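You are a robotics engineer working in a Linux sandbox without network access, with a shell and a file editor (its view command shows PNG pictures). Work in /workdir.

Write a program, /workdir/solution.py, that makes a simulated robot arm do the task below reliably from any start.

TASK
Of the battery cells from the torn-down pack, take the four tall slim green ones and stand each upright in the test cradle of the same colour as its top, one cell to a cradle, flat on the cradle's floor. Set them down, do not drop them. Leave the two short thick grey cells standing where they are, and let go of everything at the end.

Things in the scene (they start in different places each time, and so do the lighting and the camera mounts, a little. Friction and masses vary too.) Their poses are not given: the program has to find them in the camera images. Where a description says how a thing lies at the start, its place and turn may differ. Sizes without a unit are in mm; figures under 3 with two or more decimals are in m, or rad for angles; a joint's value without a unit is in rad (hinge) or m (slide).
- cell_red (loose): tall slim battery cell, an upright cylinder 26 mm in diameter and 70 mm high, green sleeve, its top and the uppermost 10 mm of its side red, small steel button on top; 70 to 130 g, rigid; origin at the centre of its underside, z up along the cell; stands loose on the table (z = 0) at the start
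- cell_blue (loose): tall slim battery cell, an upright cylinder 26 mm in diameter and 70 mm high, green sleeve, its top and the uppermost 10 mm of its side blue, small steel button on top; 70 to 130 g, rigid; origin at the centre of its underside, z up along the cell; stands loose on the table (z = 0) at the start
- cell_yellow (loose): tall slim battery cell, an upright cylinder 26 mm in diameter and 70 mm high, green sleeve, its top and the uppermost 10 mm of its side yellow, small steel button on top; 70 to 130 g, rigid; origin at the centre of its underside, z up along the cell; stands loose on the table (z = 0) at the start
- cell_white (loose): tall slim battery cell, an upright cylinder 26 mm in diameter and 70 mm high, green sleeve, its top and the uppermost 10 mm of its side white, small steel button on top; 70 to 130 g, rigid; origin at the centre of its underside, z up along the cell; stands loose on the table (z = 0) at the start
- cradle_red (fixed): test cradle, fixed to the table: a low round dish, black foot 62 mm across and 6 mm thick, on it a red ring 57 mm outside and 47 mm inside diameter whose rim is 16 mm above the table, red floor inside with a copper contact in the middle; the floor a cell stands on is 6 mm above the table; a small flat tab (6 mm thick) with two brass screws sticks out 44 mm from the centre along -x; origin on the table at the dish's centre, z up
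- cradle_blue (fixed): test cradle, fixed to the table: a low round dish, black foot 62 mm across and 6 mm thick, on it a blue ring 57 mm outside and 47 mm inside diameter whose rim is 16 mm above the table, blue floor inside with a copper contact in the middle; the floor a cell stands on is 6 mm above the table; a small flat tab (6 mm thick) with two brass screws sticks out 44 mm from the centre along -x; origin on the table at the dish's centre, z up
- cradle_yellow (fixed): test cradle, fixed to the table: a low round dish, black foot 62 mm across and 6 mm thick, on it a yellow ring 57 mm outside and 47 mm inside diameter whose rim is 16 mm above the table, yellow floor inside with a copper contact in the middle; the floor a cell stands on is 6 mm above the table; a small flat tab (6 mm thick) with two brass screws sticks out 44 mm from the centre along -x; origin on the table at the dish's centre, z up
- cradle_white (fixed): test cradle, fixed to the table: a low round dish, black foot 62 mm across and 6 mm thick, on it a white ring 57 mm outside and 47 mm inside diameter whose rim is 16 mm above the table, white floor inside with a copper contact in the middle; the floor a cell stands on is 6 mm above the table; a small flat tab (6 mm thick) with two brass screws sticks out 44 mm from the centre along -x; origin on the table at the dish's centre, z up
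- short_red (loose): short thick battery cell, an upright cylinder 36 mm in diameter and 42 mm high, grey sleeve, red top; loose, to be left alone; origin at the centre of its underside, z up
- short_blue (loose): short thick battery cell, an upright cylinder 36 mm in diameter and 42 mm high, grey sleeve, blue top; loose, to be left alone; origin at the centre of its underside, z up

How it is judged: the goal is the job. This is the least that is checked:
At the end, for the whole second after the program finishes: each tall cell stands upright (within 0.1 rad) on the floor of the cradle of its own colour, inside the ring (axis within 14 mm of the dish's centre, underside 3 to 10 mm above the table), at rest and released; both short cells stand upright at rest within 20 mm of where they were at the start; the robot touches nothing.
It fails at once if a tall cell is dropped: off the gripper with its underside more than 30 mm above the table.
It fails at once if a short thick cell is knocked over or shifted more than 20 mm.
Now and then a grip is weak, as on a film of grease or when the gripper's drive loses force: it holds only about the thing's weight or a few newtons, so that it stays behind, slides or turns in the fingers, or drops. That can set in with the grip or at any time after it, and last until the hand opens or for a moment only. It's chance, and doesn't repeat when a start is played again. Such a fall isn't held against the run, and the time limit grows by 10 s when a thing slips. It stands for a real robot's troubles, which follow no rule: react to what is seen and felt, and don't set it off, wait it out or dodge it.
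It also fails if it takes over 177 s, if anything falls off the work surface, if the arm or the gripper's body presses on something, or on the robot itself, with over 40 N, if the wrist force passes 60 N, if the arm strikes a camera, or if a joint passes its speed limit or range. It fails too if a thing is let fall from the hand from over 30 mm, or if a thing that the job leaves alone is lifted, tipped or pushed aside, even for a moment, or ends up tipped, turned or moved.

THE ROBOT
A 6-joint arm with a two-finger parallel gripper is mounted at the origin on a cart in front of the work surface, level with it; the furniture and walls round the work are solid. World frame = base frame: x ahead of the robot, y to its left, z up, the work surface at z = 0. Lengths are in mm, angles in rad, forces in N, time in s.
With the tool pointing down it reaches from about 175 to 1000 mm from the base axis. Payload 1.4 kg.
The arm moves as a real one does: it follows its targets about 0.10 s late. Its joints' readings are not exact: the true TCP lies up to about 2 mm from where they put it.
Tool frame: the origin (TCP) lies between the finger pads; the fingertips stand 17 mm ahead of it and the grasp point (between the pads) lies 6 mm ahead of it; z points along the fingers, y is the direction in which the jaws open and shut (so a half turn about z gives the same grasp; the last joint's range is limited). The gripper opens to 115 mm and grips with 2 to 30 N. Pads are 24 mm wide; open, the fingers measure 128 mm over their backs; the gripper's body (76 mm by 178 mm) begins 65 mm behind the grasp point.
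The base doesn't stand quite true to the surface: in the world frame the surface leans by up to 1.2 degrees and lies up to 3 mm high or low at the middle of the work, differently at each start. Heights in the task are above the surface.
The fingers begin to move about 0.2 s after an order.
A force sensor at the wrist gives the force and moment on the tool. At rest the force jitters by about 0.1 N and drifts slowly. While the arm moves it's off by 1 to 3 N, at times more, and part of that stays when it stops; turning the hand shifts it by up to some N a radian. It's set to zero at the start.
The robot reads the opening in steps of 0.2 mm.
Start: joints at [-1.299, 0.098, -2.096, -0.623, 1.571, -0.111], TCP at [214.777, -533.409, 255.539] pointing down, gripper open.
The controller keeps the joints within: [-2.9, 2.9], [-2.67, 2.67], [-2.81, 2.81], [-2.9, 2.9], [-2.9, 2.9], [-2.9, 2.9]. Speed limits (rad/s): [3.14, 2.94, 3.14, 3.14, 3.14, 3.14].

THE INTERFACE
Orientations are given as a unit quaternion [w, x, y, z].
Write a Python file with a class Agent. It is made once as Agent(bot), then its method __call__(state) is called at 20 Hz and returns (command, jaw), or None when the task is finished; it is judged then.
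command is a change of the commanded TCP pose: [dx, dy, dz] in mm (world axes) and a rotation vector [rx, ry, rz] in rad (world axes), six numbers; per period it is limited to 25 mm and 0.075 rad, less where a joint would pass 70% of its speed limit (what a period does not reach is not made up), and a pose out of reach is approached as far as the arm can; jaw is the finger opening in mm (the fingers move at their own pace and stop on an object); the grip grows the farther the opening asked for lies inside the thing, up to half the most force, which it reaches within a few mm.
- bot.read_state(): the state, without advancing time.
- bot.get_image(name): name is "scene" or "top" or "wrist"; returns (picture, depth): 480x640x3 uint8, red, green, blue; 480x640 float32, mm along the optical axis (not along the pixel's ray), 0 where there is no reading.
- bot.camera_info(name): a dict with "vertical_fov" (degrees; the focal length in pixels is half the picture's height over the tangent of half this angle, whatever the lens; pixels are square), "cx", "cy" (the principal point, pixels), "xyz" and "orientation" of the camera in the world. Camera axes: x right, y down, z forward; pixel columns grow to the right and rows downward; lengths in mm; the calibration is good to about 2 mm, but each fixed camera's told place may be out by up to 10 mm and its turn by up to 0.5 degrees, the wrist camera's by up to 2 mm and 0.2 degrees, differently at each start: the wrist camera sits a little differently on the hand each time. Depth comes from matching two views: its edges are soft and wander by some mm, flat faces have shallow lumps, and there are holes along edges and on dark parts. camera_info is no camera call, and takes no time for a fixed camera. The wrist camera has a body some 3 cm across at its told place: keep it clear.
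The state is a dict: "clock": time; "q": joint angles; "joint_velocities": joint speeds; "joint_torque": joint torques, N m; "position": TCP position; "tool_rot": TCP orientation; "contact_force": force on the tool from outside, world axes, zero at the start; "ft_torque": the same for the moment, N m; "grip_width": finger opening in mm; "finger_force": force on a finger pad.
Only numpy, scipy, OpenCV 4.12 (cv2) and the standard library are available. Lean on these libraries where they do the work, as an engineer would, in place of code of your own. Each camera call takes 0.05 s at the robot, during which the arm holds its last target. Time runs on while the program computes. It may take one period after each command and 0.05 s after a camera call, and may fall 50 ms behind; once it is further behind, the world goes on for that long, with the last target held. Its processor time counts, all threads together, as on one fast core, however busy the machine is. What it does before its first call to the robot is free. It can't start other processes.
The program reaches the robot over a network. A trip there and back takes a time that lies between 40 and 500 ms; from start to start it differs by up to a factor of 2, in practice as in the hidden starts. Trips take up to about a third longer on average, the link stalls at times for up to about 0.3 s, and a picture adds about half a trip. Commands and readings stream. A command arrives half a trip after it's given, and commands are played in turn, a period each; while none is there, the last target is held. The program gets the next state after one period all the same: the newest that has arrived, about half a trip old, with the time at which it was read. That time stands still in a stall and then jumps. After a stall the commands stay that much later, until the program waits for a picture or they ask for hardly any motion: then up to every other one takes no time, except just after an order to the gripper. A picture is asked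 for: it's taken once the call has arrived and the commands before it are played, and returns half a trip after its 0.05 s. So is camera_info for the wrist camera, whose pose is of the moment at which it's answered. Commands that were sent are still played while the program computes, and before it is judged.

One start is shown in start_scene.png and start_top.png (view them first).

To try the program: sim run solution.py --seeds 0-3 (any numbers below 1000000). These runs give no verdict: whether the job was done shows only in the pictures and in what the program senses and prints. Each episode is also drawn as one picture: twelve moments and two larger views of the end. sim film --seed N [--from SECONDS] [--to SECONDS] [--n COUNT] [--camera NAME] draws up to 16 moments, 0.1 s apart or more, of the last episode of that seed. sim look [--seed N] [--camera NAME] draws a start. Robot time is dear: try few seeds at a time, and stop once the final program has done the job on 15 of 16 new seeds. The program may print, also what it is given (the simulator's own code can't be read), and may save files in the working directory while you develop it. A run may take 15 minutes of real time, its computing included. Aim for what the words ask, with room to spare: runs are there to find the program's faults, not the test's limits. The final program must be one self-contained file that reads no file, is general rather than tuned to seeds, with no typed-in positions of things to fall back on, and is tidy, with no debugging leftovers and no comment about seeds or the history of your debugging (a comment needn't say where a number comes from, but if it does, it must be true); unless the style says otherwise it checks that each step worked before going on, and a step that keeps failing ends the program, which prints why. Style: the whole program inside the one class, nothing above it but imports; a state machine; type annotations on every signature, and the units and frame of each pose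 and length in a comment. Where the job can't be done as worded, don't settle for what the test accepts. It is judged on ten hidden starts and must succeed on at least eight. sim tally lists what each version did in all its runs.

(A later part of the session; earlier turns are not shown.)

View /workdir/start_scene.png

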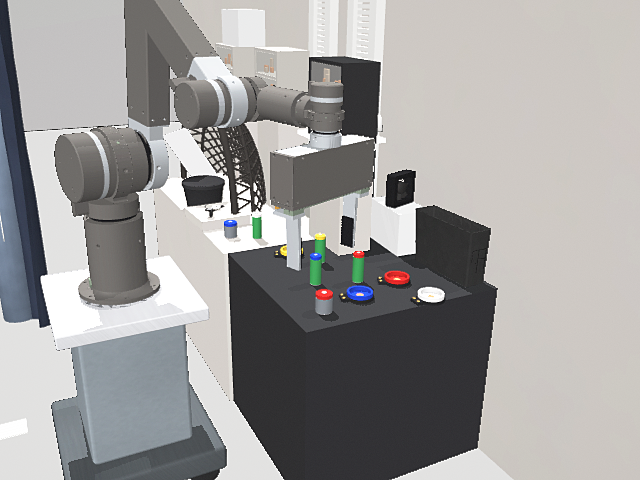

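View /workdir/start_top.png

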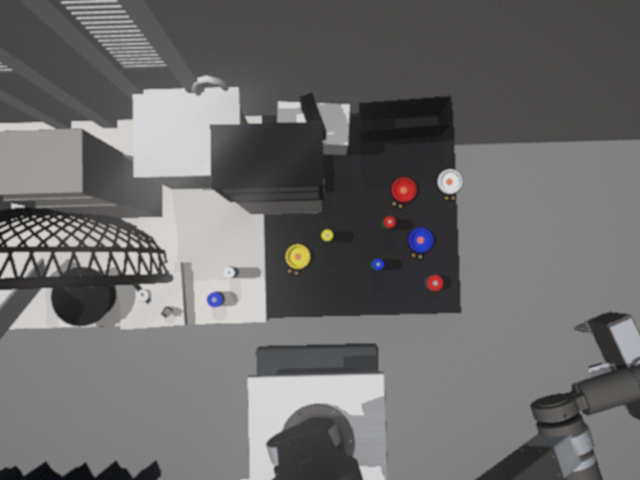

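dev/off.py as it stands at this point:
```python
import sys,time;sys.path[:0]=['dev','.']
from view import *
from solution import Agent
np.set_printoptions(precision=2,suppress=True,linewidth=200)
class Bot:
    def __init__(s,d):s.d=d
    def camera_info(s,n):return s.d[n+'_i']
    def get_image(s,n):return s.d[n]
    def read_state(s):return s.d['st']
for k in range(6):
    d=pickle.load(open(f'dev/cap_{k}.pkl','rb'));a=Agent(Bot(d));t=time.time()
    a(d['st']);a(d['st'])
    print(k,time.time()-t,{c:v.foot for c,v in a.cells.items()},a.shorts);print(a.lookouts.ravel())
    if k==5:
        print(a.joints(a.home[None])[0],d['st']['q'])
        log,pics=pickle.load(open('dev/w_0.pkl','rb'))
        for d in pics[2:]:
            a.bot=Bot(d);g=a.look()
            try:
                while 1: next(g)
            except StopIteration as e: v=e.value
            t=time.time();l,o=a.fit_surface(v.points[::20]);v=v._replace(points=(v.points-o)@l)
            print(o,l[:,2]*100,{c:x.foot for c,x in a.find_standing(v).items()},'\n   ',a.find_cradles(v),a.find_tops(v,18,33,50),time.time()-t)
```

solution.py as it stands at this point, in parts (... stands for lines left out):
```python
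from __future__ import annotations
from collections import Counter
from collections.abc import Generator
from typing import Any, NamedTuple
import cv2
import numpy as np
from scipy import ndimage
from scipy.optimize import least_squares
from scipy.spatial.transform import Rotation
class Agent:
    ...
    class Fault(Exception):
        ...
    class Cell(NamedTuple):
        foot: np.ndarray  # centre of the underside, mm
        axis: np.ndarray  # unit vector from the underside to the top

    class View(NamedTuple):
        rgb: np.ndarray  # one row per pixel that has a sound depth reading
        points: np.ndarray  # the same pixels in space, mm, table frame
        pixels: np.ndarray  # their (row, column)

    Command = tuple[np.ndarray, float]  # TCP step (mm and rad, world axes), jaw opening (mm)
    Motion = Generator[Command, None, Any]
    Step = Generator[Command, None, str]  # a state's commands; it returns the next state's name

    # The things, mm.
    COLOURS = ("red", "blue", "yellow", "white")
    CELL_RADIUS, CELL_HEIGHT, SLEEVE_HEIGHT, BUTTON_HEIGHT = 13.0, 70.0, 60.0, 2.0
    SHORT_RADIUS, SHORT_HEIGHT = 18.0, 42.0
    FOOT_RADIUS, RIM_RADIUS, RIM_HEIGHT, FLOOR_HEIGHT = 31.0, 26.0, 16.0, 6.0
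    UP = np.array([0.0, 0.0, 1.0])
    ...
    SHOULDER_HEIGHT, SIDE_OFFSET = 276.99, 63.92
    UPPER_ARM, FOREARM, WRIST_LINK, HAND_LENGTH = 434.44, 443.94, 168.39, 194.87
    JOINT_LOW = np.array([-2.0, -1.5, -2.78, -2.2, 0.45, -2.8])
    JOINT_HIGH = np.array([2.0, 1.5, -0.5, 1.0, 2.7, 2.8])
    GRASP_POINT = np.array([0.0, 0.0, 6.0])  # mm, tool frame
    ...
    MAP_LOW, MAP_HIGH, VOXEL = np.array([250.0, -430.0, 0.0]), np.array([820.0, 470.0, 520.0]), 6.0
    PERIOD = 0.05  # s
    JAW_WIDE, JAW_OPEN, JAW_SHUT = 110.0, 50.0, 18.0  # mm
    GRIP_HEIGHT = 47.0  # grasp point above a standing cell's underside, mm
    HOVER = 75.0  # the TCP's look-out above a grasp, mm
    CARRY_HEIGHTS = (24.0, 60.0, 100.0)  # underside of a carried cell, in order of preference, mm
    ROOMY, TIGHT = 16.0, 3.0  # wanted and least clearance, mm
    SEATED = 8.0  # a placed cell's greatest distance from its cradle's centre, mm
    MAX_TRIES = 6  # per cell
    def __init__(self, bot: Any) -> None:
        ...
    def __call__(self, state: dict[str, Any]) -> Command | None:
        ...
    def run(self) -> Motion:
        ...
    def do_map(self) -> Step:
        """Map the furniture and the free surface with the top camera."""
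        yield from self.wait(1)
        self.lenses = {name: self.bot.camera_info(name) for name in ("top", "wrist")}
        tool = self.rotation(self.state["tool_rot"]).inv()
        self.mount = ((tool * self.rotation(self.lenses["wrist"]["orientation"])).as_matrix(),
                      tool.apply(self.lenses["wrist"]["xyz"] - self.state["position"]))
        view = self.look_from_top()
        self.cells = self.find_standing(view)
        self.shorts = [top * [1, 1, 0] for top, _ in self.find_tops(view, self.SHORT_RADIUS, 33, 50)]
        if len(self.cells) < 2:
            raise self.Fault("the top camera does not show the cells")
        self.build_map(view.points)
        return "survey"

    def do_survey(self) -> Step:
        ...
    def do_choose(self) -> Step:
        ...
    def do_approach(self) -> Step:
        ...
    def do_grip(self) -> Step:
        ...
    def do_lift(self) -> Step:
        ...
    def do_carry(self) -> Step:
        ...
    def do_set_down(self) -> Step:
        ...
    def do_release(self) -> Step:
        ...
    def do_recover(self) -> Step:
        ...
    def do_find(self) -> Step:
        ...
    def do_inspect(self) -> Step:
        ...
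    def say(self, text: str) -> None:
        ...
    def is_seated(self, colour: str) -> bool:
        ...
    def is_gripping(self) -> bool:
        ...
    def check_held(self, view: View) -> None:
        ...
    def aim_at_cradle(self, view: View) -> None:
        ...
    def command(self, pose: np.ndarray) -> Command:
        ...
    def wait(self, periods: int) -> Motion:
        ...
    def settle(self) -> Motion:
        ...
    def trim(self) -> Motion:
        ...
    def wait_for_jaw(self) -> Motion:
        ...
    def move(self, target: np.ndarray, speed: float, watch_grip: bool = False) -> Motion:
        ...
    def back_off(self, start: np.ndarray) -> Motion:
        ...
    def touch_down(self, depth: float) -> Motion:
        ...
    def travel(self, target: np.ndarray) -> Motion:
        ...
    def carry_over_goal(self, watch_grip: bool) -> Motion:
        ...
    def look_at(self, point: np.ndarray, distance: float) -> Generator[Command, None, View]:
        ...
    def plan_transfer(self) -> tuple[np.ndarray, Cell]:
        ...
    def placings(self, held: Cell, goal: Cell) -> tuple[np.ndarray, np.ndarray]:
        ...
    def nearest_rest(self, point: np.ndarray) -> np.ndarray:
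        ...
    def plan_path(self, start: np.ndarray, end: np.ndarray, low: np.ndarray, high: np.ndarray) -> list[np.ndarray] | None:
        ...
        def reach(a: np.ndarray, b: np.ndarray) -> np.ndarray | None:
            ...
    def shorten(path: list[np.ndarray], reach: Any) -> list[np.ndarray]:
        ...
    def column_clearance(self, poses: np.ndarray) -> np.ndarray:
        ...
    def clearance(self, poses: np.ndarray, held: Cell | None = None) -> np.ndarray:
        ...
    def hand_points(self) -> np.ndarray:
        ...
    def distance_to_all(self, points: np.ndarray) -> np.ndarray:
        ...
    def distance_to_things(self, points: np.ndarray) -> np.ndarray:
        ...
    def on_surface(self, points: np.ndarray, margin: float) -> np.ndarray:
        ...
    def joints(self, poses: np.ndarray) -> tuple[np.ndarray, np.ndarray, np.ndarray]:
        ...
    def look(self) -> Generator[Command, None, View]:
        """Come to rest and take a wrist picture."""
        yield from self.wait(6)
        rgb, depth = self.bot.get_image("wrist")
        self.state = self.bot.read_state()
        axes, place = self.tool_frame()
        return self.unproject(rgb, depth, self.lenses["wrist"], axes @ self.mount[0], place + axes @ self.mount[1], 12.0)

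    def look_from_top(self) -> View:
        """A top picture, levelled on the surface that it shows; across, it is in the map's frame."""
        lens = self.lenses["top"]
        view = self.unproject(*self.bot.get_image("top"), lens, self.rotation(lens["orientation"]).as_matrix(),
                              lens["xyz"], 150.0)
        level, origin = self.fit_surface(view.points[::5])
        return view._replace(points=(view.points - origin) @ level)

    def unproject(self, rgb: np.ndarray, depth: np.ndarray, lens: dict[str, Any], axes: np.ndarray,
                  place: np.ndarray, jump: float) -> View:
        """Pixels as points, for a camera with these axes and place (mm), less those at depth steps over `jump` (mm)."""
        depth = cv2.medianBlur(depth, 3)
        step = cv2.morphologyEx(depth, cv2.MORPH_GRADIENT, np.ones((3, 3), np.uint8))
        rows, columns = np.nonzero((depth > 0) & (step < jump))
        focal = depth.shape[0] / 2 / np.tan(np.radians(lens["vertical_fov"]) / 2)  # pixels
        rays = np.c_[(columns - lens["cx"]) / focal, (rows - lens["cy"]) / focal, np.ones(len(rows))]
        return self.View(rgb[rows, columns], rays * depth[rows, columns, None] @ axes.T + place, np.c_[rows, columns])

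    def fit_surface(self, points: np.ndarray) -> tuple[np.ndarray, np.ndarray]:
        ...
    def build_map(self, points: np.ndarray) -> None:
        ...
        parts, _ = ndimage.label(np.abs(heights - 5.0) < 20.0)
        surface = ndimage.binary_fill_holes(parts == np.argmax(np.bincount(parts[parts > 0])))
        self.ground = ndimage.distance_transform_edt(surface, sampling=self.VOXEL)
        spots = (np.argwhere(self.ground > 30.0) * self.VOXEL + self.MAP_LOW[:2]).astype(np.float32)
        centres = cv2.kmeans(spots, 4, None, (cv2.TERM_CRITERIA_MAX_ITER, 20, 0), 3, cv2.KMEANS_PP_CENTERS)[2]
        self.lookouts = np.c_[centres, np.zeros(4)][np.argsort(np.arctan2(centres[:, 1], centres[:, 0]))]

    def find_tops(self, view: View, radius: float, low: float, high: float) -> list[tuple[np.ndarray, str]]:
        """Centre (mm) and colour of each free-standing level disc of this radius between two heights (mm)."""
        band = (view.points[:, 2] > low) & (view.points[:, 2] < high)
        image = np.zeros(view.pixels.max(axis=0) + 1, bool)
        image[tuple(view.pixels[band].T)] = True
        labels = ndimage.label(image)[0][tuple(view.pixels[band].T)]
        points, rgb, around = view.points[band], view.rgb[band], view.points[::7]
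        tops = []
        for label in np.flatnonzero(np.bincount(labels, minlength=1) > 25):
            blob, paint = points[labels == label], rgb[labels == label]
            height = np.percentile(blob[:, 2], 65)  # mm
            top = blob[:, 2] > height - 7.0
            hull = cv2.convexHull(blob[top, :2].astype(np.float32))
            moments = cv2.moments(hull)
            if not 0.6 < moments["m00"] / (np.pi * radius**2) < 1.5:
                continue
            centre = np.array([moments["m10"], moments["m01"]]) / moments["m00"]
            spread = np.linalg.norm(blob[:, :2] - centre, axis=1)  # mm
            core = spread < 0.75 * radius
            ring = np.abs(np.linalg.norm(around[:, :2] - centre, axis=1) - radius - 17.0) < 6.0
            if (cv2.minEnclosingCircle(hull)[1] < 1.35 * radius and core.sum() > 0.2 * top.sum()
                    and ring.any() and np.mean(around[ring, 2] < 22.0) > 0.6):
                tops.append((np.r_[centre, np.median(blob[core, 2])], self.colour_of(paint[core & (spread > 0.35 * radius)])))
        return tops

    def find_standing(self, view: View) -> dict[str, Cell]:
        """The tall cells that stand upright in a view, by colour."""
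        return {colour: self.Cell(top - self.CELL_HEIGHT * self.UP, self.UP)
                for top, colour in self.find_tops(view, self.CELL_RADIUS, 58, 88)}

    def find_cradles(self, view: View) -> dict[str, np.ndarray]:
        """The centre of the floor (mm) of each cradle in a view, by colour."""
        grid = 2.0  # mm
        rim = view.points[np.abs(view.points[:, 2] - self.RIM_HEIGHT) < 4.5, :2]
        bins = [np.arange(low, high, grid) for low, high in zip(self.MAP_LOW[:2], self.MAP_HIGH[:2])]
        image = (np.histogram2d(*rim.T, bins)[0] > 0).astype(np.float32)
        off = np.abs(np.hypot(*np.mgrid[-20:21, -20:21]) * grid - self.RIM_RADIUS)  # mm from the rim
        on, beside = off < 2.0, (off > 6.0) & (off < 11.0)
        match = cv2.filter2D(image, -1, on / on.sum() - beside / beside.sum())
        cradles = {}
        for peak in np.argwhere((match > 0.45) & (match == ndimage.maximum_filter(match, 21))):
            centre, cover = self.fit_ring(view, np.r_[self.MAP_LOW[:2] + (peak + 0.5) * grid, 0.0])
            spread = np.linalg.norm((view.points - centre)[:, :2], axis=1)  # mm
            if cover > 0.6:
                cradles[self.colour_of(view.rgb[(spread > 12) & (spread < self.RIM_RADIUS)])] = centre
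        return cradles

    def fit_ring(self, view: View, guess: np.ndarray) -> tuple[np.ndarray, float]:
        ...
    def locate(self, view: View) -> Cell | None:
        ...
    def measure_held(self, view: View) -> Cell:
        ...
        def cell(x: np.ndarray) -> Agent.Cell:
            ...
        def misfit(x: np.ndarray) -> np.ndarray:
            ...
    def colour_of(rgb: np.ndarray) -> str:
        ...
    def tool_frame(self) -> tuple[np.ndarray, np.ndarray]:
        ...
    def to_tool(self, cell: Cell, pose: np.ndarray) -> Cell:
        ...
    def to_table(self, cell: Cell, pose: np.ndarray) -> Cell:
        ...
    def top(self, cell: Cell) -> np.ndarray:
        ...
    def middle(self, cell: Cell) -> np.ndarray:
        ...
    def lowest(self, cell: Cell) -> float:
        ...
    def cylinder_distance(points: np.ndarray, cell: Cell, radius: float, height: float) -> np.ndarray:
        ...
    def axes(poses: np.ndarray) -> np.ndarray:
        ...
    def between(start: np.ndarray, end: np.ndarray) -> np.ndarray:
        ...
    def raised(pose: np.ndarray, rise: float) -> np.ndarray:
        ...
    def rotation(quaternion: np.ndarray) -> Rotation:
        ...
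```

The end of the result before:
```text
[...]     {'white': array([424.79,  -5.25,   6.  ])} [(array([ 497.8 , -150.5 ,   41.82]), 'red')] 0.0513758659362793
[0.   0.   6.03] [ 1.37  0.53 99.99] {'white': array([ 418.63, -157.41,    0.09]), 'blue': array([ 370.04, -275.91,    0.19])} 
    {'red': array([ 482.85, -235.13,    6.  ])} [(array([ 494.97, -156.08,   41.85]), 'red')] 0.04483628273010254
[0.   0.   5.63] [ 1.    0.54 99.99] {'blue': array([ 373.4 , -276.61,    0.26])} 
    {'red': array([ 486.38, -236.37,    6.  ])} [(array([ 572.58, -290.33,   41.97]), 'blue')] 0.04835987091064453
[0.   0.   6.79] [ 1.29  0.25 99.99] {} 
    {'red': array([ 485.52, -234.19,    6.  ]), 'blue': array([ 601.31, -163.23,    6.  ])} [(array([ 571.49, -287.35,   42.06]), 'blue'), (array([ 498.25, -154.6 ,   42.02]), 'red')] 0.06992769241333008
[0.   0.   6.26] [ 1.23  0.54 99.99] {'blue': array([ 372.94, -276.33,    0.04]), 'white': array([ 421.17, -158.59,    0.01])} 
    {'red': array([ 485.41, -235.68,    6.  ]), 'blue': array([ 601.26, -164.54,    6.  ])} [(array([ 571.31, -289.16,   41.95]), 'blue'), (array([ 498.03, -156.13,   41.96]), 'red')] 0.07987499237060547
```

```bash
cd /workdir; sed 's/            if not 0.6 < moments/            if moments["m00"]>50 and moments["m00"]<2500 and 300<blob[0,0]<660 and -340<blob[0,1]<300: c=np.array([moments["m10"], moments["m01"]]) \/ moments["m00"]; sp=np.linalg.norm(blob[:,:2]-c,axis=1); rg=np.abs(np.linalg.norm(around[:, :2] - c, axis=1) - radius - 17.0) < 6.0; print("  ",radius,c,"h %.1f area %.2f rad %.2f core %.2f ring %.2f"%(height,moments["m00"]\/np.pi\/radius**2,cv2.minEnclosingCircle(hull)[1]\/radius,(sp<.75*radius).sum()\/top.sum(),np.mean(around[rg,2]<22)),len(blob))\n&/' solution.py > dev/dbg.py; sed 's/from solution/from dbg/' dev/off.py > dev/off2.py; python3 dev/off2.py | head -100
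```

```text
   13.0 [ 589.41 -272.41] h 67.7 area 0.48 rad 0.85 core 0.97 ring 0.98 70
   13.0 [601.55 278.74] h 76.8 area 0.35 rad 3.83 core 0.40 ring 0.27 92
   13.0 [ 555.23 -205.25] h 68.2 area 0.39 rad 0.72 core 1.08 ring 1.00 58
   13.0 [538.58  74.44] h 74.9 area 0.43 rad 6.25 core 0.13 ring 0.21 94
   13.0 [ 468.   -116.83] h 67.3 area 0.40 rad 0.70 core 1.04 ring 1.00 53
   13.0 [ 397.39 -286.68] h 67.8 area 0.37 rad 0.69 core 1.15 ring 1.00 56
   18.0 [601.52 292.43] h 45.1 area 0.05 rad 1.29 core 0.74 ring 0.29 30
   18.0 [423.86 202.65] h 40.9 area 0.58 rad 0.84 core 0.87 ring 1.00 126
   18.0 [347.34 242.2 ] h 43.3 area 0.54 rad 0.90 core 0.93 ring 1.00 132
   0.0 s  map : the top camera does not show the cells
0 0.10971570014953613 {} []
[]
   13.0 [596.21 264.18] h 76.4 area 0.46 rad 3.82 core 0.28 ring 0.26 97
   13.0 [ 551.8  -222.26] h 67.7 area 0.40 rad 0.73 core 1.08 ring 1.00 57
   13.0 [529.45  53.16] h 77.3 area 0.91 rad 6.15 core 0.18 ring 0.19 92
   13.0 [ 487.4  -197.81] h 66.0 area 0.47 rad 0.81 core 0.96 ring 1.00 60
   13.0 [481.35 -35.63] h 67.2 area 0.39 rad 0.70 core 1.12 ring 1.00 57
   13.0 [ 443.2  -152.95] h 68.0 area 0.45 rad 0.76 core 0.98 ring 1.00 69
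   18.0 [595.7  275.36] h 45.5 area 0.18 rad 2.62 core 0.53 ring 0.32 58
   18.0 [395.54 135.72] h 40.2 area 0.59 rad 0.87 core 0.81 ring 1.00 129
   18.0 [ 322.57 -274.27] h 41.6 area 0.51 rad 0.80 core 0.97 ring 1.00 119
   0.0 s  map : the top camera does not show the cells
1 0.057981014251708984 {} []
[]
   13.0 [587.65 288.36] h 79.1 area 0.67 rad 4.00 core 0.38 ring 0.29 100
   13.0 [523.92  90.21] h 77.9 area 0.48 rad 4.03 core 0.23 ring 0.19 81
   13.0 [436.53  33.33] h 66.8 area 0.54 rad 0.85 core 0.90 ring 1.00 73
   13.0 [ 427.91 -294.19] h 68.9 area 0.50 rad 0.79 core 0.97 ring 1.00 77
   13.0 [ 423.52 -151.15] h 68.2 area 0.47 rad 0.76 core 1.03 ring 1.00 69
   13.0 [ 361.74 -273.99] h 67.3 area 0.38 rad 0.77 core 1.00 ring 1.00 52
   18.0 [588.53 285.53] h 40.5 area 0.10 rad 1.75 core 0.46 ring 0.31 32
   18.0 [395.96 182.61] h 42.3 area 0.62 rad 0.88 core 0.84 ring 1.00 152
   18.0 [354.87 273.62] h 40.7 area 0.59 rad 0.87 core 0.86 ring 1.00 139
   0.0 s  map : the top camera does not show the cells
2 0.07435154914855957 {} [array([395.96, 182.61,   0.  ])]
[]
   13.0 [ 538.37 -165.58] h 69.3 area 0.48 rad 0.86 core 0.95 ring 1.00 67
   13.0 [537.57  84.17] h 76.1 area 0.13 rad 2.77 core 0.36 ring 0.18 45
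   13.0 [536.71   2.78] h 75.5 area 0.17 rad 1.80 core 0.48 ring 0.27 36
   13.0 [429.14 -74.93] h 67.6 area 0.45 rad 0.74 core 1.04 ring 1.00 62
   13.0 [418.41 257.47] h 67.0 area 0.65 rad 0.92 core 0.72 ring 1.00 89
   13.0 [ 382.36 -251.45] h 67.2 area 0.53 rad 0.82 core 0.93 ring 1.00 74
   18.0 [600.75 266.22] h 44.0 area 0.09 rad 2.02 core 0.65 ring 0.30 35
   18.0 [455.33 147.59] h 42.0 area 0.71 rad 0.96 core 0.74 ring 1.00 171
   18.0 [449.62  77.07] h 40.9 area 0.63 rad 0.94 core 0.79 ring 1.00 142
   0.0 s  map : the top camera does not show the cells
3 0.06947946548461914 {'blue': array([418.41, 257.47,  -3.04])} [array([455.33, 147.59,   0.  ]), array([449.62,  77.07,   0.  ])]
[]
   13.0 [ 618.51 -283.47] h 66.0 area 0.52 rad 0.81 core 0.87 ring 0.98 65
   13.0 [530.08  53.46] h 77.1 area 0.93 rad 6.25 core 0.17 ring 0.18 118
   13.0 [459.3  149.33] h 67.9 area 0.40 rad 0.75 core 1.10 ring 1.00 66
   13.0 [ 428.33 -121.35] h 67.1 area 0.34 rad 0.67 core 1.05 ring 1.00 47
   13.0 [418.57 231.04] h 68.1 area 0.45 rad 0.78 core 1.00 ring 1.00 62
   18.0 [528.79  51.09] h 42.6 area 0.17 rad 4.33 core 0.18 ring 0.21 69
   18.0 [ 510.22 -158.45] h 40.8 area 0.72 rad 0.91 core 0.71 ring 1.00 151
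   18.0 [426.75  74.75] h 40.8 area 0.50 rad 0.82 core 0.96 ring 1.00 114
   18.0 [415.44 229.29] h 46.6 area 0.24 rad 0.71 core 1.44 ring 1.00 27
   0.0 s  map : the top camera does not show the cells
4 0.06812500953674316 {} [array([ 510.22, -158.45,    0.  ])]
[]
   13.0 [588.   275.76] h 76.5 area 0.76 rad 4.16 core 0.32 ring 0.30 102
   13.0 [522.57  63.18] h 78.7 area 0.70 rad 5.86 core 0.30 ring 0.20 118
   13.0 [488.66 210.67] h 66.9 area 0.53 rad 0.93 core 0.86 ring 1.00 67
   13.0 [432.06  73.01] h 66.0 area 0.52 rad 0.87 core 0.91 ring 1.00 65
   13.0 [ 410.66 -152.24] h 67.0 area 0.64 rad 0.98 core 0.88 ring 1.00 82
   13.0 [ 362.2  -268.98] h 69.0 area 0.66 rad 1.06 core 0.77 ring 1.00 98
   18.0 [ 562.2  -284.49] h 40.2 area 0.70 rad 1.00 core 0.72 ring 1.00 149
   18.0 [ 489.15 -148.85] h 42.1 area 0.56 rad 0.83 core 0.88 ring 1.00 127
5 0.2786061763763428 {'white': array([ 410.66, -152.24,   -3.16]), 'blue': array([ 362.2 , -268.98,   -0.78])} [array([ 562.2 , -284.49,    0.  ])]
[ 395.86 -208.83    0.    565.68 -185.45    0.    399.86    1.13    0.    422.77  210.07    0.  ]
[[-1.3   0.1  -2.1  -0.63  1.57 -0.11]] [-1.3   0.1  -2.1  -0.62  1.57 -0.11]
   13.0 [ 421.55 -157.56] h 70.0 area 0.84 rad 1.00 core 0.64 ring 1.00 1585
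   13.0 [ 372.5  -275.47] h 70.0 area 0.88 rad 1.00 core 0.60 ring 1.00 1698
   18 [ 571.85 -288.35] h 42.1 area 0.90 rad 0.99 core 0.62 ring 1.00 2240
   18 [ 498.05 -155.28] h 41.9 area 0.90 rad 0.99 core 0.63 ring 0.92 2341
   18 [ 381.23 -272.42] h 44.6 area 0.12 rad 0.59 core 1.29 ring 1.00 341
   18 [ 427.99 -164.74] h 44.6 area 0.08 rad 0.55 core 1.33 ring 1.00 247
[0.   0.   6.24] [ 1.23  0.42 99.99] {'white': array([ 421.55, -157.56,    0.07]), 'blue': array([ 372.5 , -275.47,    0.07])} 
    {'red': array([ 485.73, -235.04,    6.  ]), 'blue': array([ 601.2 , -163.72,    6.  ])} [(array([ 571.85, -288.35,   42.07]), 'blue'), (array([ 498.05, -155.28,   41.91]), 'red')] 0.08180117607116699
   13.0 [ 374.04 -276.6 ] h 70.1 area 0.83 rad 0.96 core 0.66 ring 0.60 1773
   13.0 [ 422.32 -158.9 ] h 70.1 area 0.79 rad 0.93 core 0.69 ring 0.35 1718
   18 [ 573.1  -290.23] h 42.0 area 0.97 rad 1.08 core 0.55 ring 1.00 2332
   18 [ 499.57 -156.72] h 42.0 area 0.95 rad 1.02 core 0.59 ring 1.00 2680
[0.   0.   6.32] [ 1.1   0.53 99.99] {} 
    {'red': array([ 486.41, -236.49,    6.  ]), 'blue': array([ 602.13, -165.21,    6.  ])} [(array([ 573.1 , -290.23,   42.  ]), 'blue'), (array([ 499.57, -156.72,   41.95]), 'red')] 0.07820796966552734
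   13.0 [532.06  59.73] h 78.3 area 0.96 rad 6.44 core 0.20 ring 0.31 7456
   13.0 [440.49  67.39] h 70.1 area 0.84 rad 1.00 core 0.65 ring 1.00 1702
   13.0 [ 422.17 -157.53] h 70.2 area 0.74 rad 1.02 core 0.75 ring 1.00 1416
   18 [531.41  55.1 ] h 44.4 area 0.37 rad 4.59 core 0.22 ring 0.34 3069
   18 [ 497.74 -155.1 ] h 41.9 area 0.92 rad 1.00 core 0.58 ring 1.00 2640
   18 [435.82  59.59] h 44.3 area 0.08 rad 0.58 core 1.30 ring 1.00 329
[0.   0.   6.23] [ 1.18  0.43 99.99] {'yellow': array([440.49,  67.39,   0.08]), 'white': array([ 422.17, -157.53,    0.13])} 
    {'white': array([424.68,  -5.29,   6.  ]), 'blue': array([ 600.86, -162.85,    6.  ])} [(array([ 497.74, -155.1 ,   41.99]), 'red')] 0.08835506439208984
   13.0 [533.38 104.49] h 77.4 area 1.06 rad 3.91 core 0.32 ring 0.32 5327
   13.0 [494.56 209.62] h 70.0 area 0.85 rad 0.99 core 0.60 ring 1.00 1579
   13.0 [440.28  68.33] h 70.1 area 0.83 rad 1.00 core 0.67 ring 1.00 1645
   18 [595.   160.32] h 42.0 area 0.25 rad 1.43 core 0.75 ring 0.84 1116
   18 [531.59  93.25] h 44.3 area 0.37 rad 3.36 core 0.29 ring 0.40 2668
   18 [486.42 208.12] h 44.5 area 0.11 rad 0.62 core 1.31 ring 1.00 346
   18 [435.7   76.32] h 44.5 area 0.11 rad 0.62 core 1.32 ring 1.00 428
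Exception ignored on flushing sys.stdout:
BrokenPipeError: [Errno 32] Broken pipe
```

```bash
cd /workdir; python3 - <<'E'
import re
s=open('solution.py').read()
a=s.index('    def find_tops(');b=s.index('    def find_cradles(')
s=s[:a]+'''    def find_tops(self, view: View, radius: float, height: float) -> list[tuple[np.ndarray, str]]:
        """Centre of the top (mm) and colour of each free-standing upright cylinder of about this size (mm)."""
        band = (view.points[:, 2] > height - 18.0) & (view.points[:, 2] < 90.0)
        image = np.zeros(view.pixels.max(axis=0) + 1, bool)
        image[tuple(view.pixels[band].T)] = True
        labels = ndimage.label(image)[0][tuple(view.pixels[band].T)]
        points, rgb = view.points[band], view.rgb[band]
        around = view.points[::3][view.points[::3, 2] < 90.0]
        tops = []
        for label in np.flatnonzero(np.bincount(labels, minlength=1) > 25):
            blob, paint = points[labels == label], rgb[labels == label]
            peak = np.percentile(blob[:, 2], 80)  # mm
            top = blob[:, 2] > peak - view.blur
            hull = cv2.convexHull(blob[top, :2].astype(np.float32))
            moments = cv2.moments(hull)
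            if abs(peak - height - 2.0) > 11.0 or not 0.5 < moments["m00"] / (np.pi * radius**2) < 1.5:
                continue
            centre = np.array([moments["m10"], moments["m01"]]) / moments["m00"]
            spread = np.linalg.norm(blob[:, :2] - centre, axis=1) / radius
            face = (spread > 0.35) & (spread < 0.75)
            ring = np.abs(np.linalg.norm(around[:, :2] - centre, axis=1) - radius - 17.0) < 6.0
            if (cv2.minEnclosingCircle(hull)[1] < 1.5 * radius and face.any() and np.mean(top[face]) > 0.9
                    and np.sum(around[ring, 2] < 22.0) >= 0.6 * ring.sum()):
                tops.append((np.r_[centre, np.median(blob[face, 2])], self.colour_of(paint[face])))
        return tops

    def find_standing(self, view: View) -> dict[str, Cell]:
        """The tall cells that stand upright in a view, by colour."""
        return {colour: self.Cell(top - self.CELL_HEIGHT * self.UP, self.UP)
                for top, colour in self.find_tops(view, self.CELL_RADIUS, self.CELL_HEIGHT)}

'''+s[b:]
s=s.replace("self.SHORT_RADIUS, 33, 50)","self.SHORT_RADIUS, self.SHORT_HEIGHT)")
s=s.replace("""their (row, column)
""","""their (row, column)
        blur: float  # how far soft edges round off a flat top, mm
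""")
s=s.replace("""        return self.unproject(rgb, depth, self.lenses["wrist"], axes @ self.mount[0], place + axes @ self.mount[1], 12.0)""","""        camera = (axes @ self.mount[0], place + axes @ self.mount[1])
        return self.View(*self.unproject(rgb, depth, self.lenses["wrist"], camera, 12.0), blur=5.0)""")
s=s.replace("""        view = self.unproject(*self.bot.get_image("top"), lens, self.rotation(lens["orientation"]).as_matrix(),
                              lens["xyz"], 150.0)
""","""        camera = (self.rotation(lens["orientation"]).as_matrix(), lens["xyz"])
        view = self.View(*self.unproject(*self.bot.get_image("top"), lens, camera, 150.0), blur=16.0)
""")
s=s.replace("""lens: dict[str, Any], axes: np.ndarray,
                  place: np.ndarray, jump: float) -> View:
        \"\"\"Pixels as points, for a camera with these axes and place (mm), less those at depth steps over `jump` (mm).\"\"\"""","""lens: dict[str, Any],
                  camera: tuple[np.ndarray, np.ndarray], jump: float) -> tuple[np.ndarray, np.ndarray, np.ndarray]:
        \"\"\"A view's arrays for a camera's axes and place (mm), without the pixels at depth steps over `jump` (mm).\"\"\"""")
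s=s.replace("return self.View(rgb[rows, columns], rays * depth[rows, columns, None] @ axes.T + place, np.c_[rows, columns])","return rgb[rows, columns], rays * depth[rows, columns, None] @ camera[0].T + camera[1], np.c_[rows, columns]")
open('solution.py','w').write(s)
E
sed -i 's/18,33,50/18,42/' dev/off.py; python3 dev/off.py
```

```text
0 0.4020206928253174 {'white': array([ 590.95, -273.6 ,   -2.78]), 'yellow': array([ 555.61, -205.6 ,   -4.28]), 'red': array([ 468.35, -117.64,   -5.12]), 'blue': array([ 396.43, -288.27,   -4.6 ])} [array([424.26, 203.82,   0.  ]), array([347.55, 243.68,   0.  ])]
[ 410.88 -209.42    0.    582.73 -188.86    0.    416.62   -2.61    0.    438.13  208.11    0.  ]
1 0.3828125 {'white': array([ 552.08, -223.47,   -4.86]), 'blue': array([ 487.62, -198.35,   -5.76]), 'yellow': array([481.73, -35.25,  -5.69]), 'red': array([ 444.23, -154.55,   -4.39])} [array([394.66, 136.97,   0.  ]), array([ 323.18, -276.82,    0.  ])]
[ 406.57 -220.97    0.    576.77 -198.52    0.    407.28  -10.42    0.    429.54  199.6     0.  ]
2 0.3609483242034912 {'yellow': array([437.26,  33.26,  -4.03]), 'blue': array([ 428.39, -295.71,   -1.58]), 'red': array([ 424.06, -151.63,   -2.62]), 'white': array([ 362.59, -276.24,   -4.86])} [array([396.64, 182.48,   0.  ]), array([355.  , 274.57,   0.  ])]
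[ 399.61 -201.      0.    570.65 -177.45    0.    402.29    6.37    0.    421.59  218.07    0.  ]
3 0.26943111419677734 {'red': array([ 538.68, -165.52,   -2.38]), 'white': array([429.69, -75.24,  -3.59]), 'blue': array([418.46, 258.35,  -3.19]), 'yellow': array([ 383.36, -251.35,   -4.85])} [array([456.46, 147.74,   0.  ]), array([449.75,  76.33,   0.  ])]
[ 410.98 -212.95    0.    581.11 -191.14    0.    413.53   -4.53    0.    438.36  206.7     0.  ]
4 0.273817777633667 {'yellow': array([ 619.36, -285.03,   -5.33]), 'white': array([459.85, 149.76,  -4.44]), 'blue': array([418.21, 232.38,  -3.89])} [array([ 511.37, -159.36,    0.  ]), array([427.23,  75.87,   0.  ])]
[ 404.45 -212.14    0.    573.35 -189.02    0.    406.57   -4.5     0.    430.96  206.61    0.  ]
5 0.3429076671600342 {'red': array([489.71, 211.66,  -4.08]), 'yellow': array([432.29,  73.24,  -5.61]), 'white': array([ 410.53, -152.6 ,   -3.93]), 'blue': array([ 361.82, -270.58,   -0.96])} [array([ 563.37, -285.14,    0.  ]), array([ 489.75, -149.16,    0.  ])]
[ 395.95 -208.84    0.    565.75 -185.42    0.    399.86    1.13    0.    422.77  210.07    0.  ]
[[-1.3   0.1  -2.1  -0.63  1.57 -0.11]] [-1.3   0.1  -2.1  -0.62  1.57 -0.11]
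[0.   0.   6.24] [ 1.23  0.42 99.99] {'white': array([ 421.47, -157.43,   -0.03]), 'blue': array([ 372.47, -275.52,   -0.01])} 
    {'red': array([ 485.73, -235.04,    6.  ]), 'blue': array([ 601.2 , -163.72,    6.  ])} [(array([ 571.89, -288.36,   41.98]), 'blue'), (array([ 498.01, -155.18,   41.8 ]), 'red')] 0.16018390655517578
[0.   0.   6.32] [ 1.1   0.53 99.99] {'blue': array([ 374.04, -276.68,    0.06]), 'white': array([ 422.34, -158.84,    0.  ])} 
    {'red': array([ 486.41, -236.49,    6.  ]), 'blue': array([ 602.13, -165.21,    6.  ])} [(array([ 572.79, -290.21,   41.91]), 'blue'), (array([ 499.63, -156.71,   41.87]), 'red')] 0.1392381191253662
[0.   0.   6.23] [ 1.18  0.43 99.99] {'yellow': array([440.47,  67.42,   0.01]), 'white': array([ 422.17, -157.54,    0.04])} 
    {'white': array([424.68,  -5.29,   6.  ]), 'blue': array([ 600.86, -162.85,    6.  ])} [(array([ 497.76, -155.12,   41.88]), 'red')] 0.09307360649108887
[0.   0.   5.96] [ 1.11  0.35 99.99] {'red': array([494.6 , 209.62,  -0.02]), 'yellow': array([440.27,  68.32,   0.03])} 
    {'yellow': array([399.88, 228.8 ,   6.  ])} [] 0.0736856460571289
[0.   0.   5.95] [ 1.15  0.43 99.99] {'yellow': array([440.55,  66.78,  -0.04])} 
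    {'white': array([424.79,  -5.25,   6.  ])} [] 0.062023162841796875
[0.   0.   6.03] [ 1.37  0.53 99.99] {'white': array([ 418.72, -157.49,   -0.02]), 'blue': array([ 370.08, -275.95,    0.09])} 
    {'red': array([ 482.85, -235.13,    6.  ])} [(array([ 494.94, -156.09,   41.74]), 'red')] 0.06331729888916016
[0.   0.   5.63] [ 1.    0.54 99.99] {'blue': array([ 373.34, -276.66,    0.18]), 'white': array([ 421.85, -159.27,    0.07])} 
    {'red': array([ 486.38, -236.37,    6.  ])} [(array([ 572.62, -290.42,   41.86]), 'blue')] 0.06118512153625488
[0.   0.   6.79] [ 1.29  0.25 99.99] {'white': array([ 421.29, -157.09,   -0.07])} 
    {'red': array([ 485.52, -234.19,    6.  ]), 'blue': array([ 601.31, -163.23,    6.  ])} [(array([ 571.52, -287.44,   41.94]), 'blue'), (array([ 498.28, -154.6 ,   41.92]), 'red')] 0.09136819839477539
[0.   0.   6.26] [ 1.23  0.54 99.99] {'blue': array([ 372.87, -276.34,   -0.06]), 'white': array([ 421.21, -158.48,   -0.06])} 
    {'red': array([ 485.41, -235.68,    6.  ]), 'blue': array([ 601.26, -164.54,    6.  ])} [(array([ 571.35, -289.21,   41.84]), 'blue'), (array([ 498.04, -156.  ,   41.85]), 'red')] 0.10021281242370605
```

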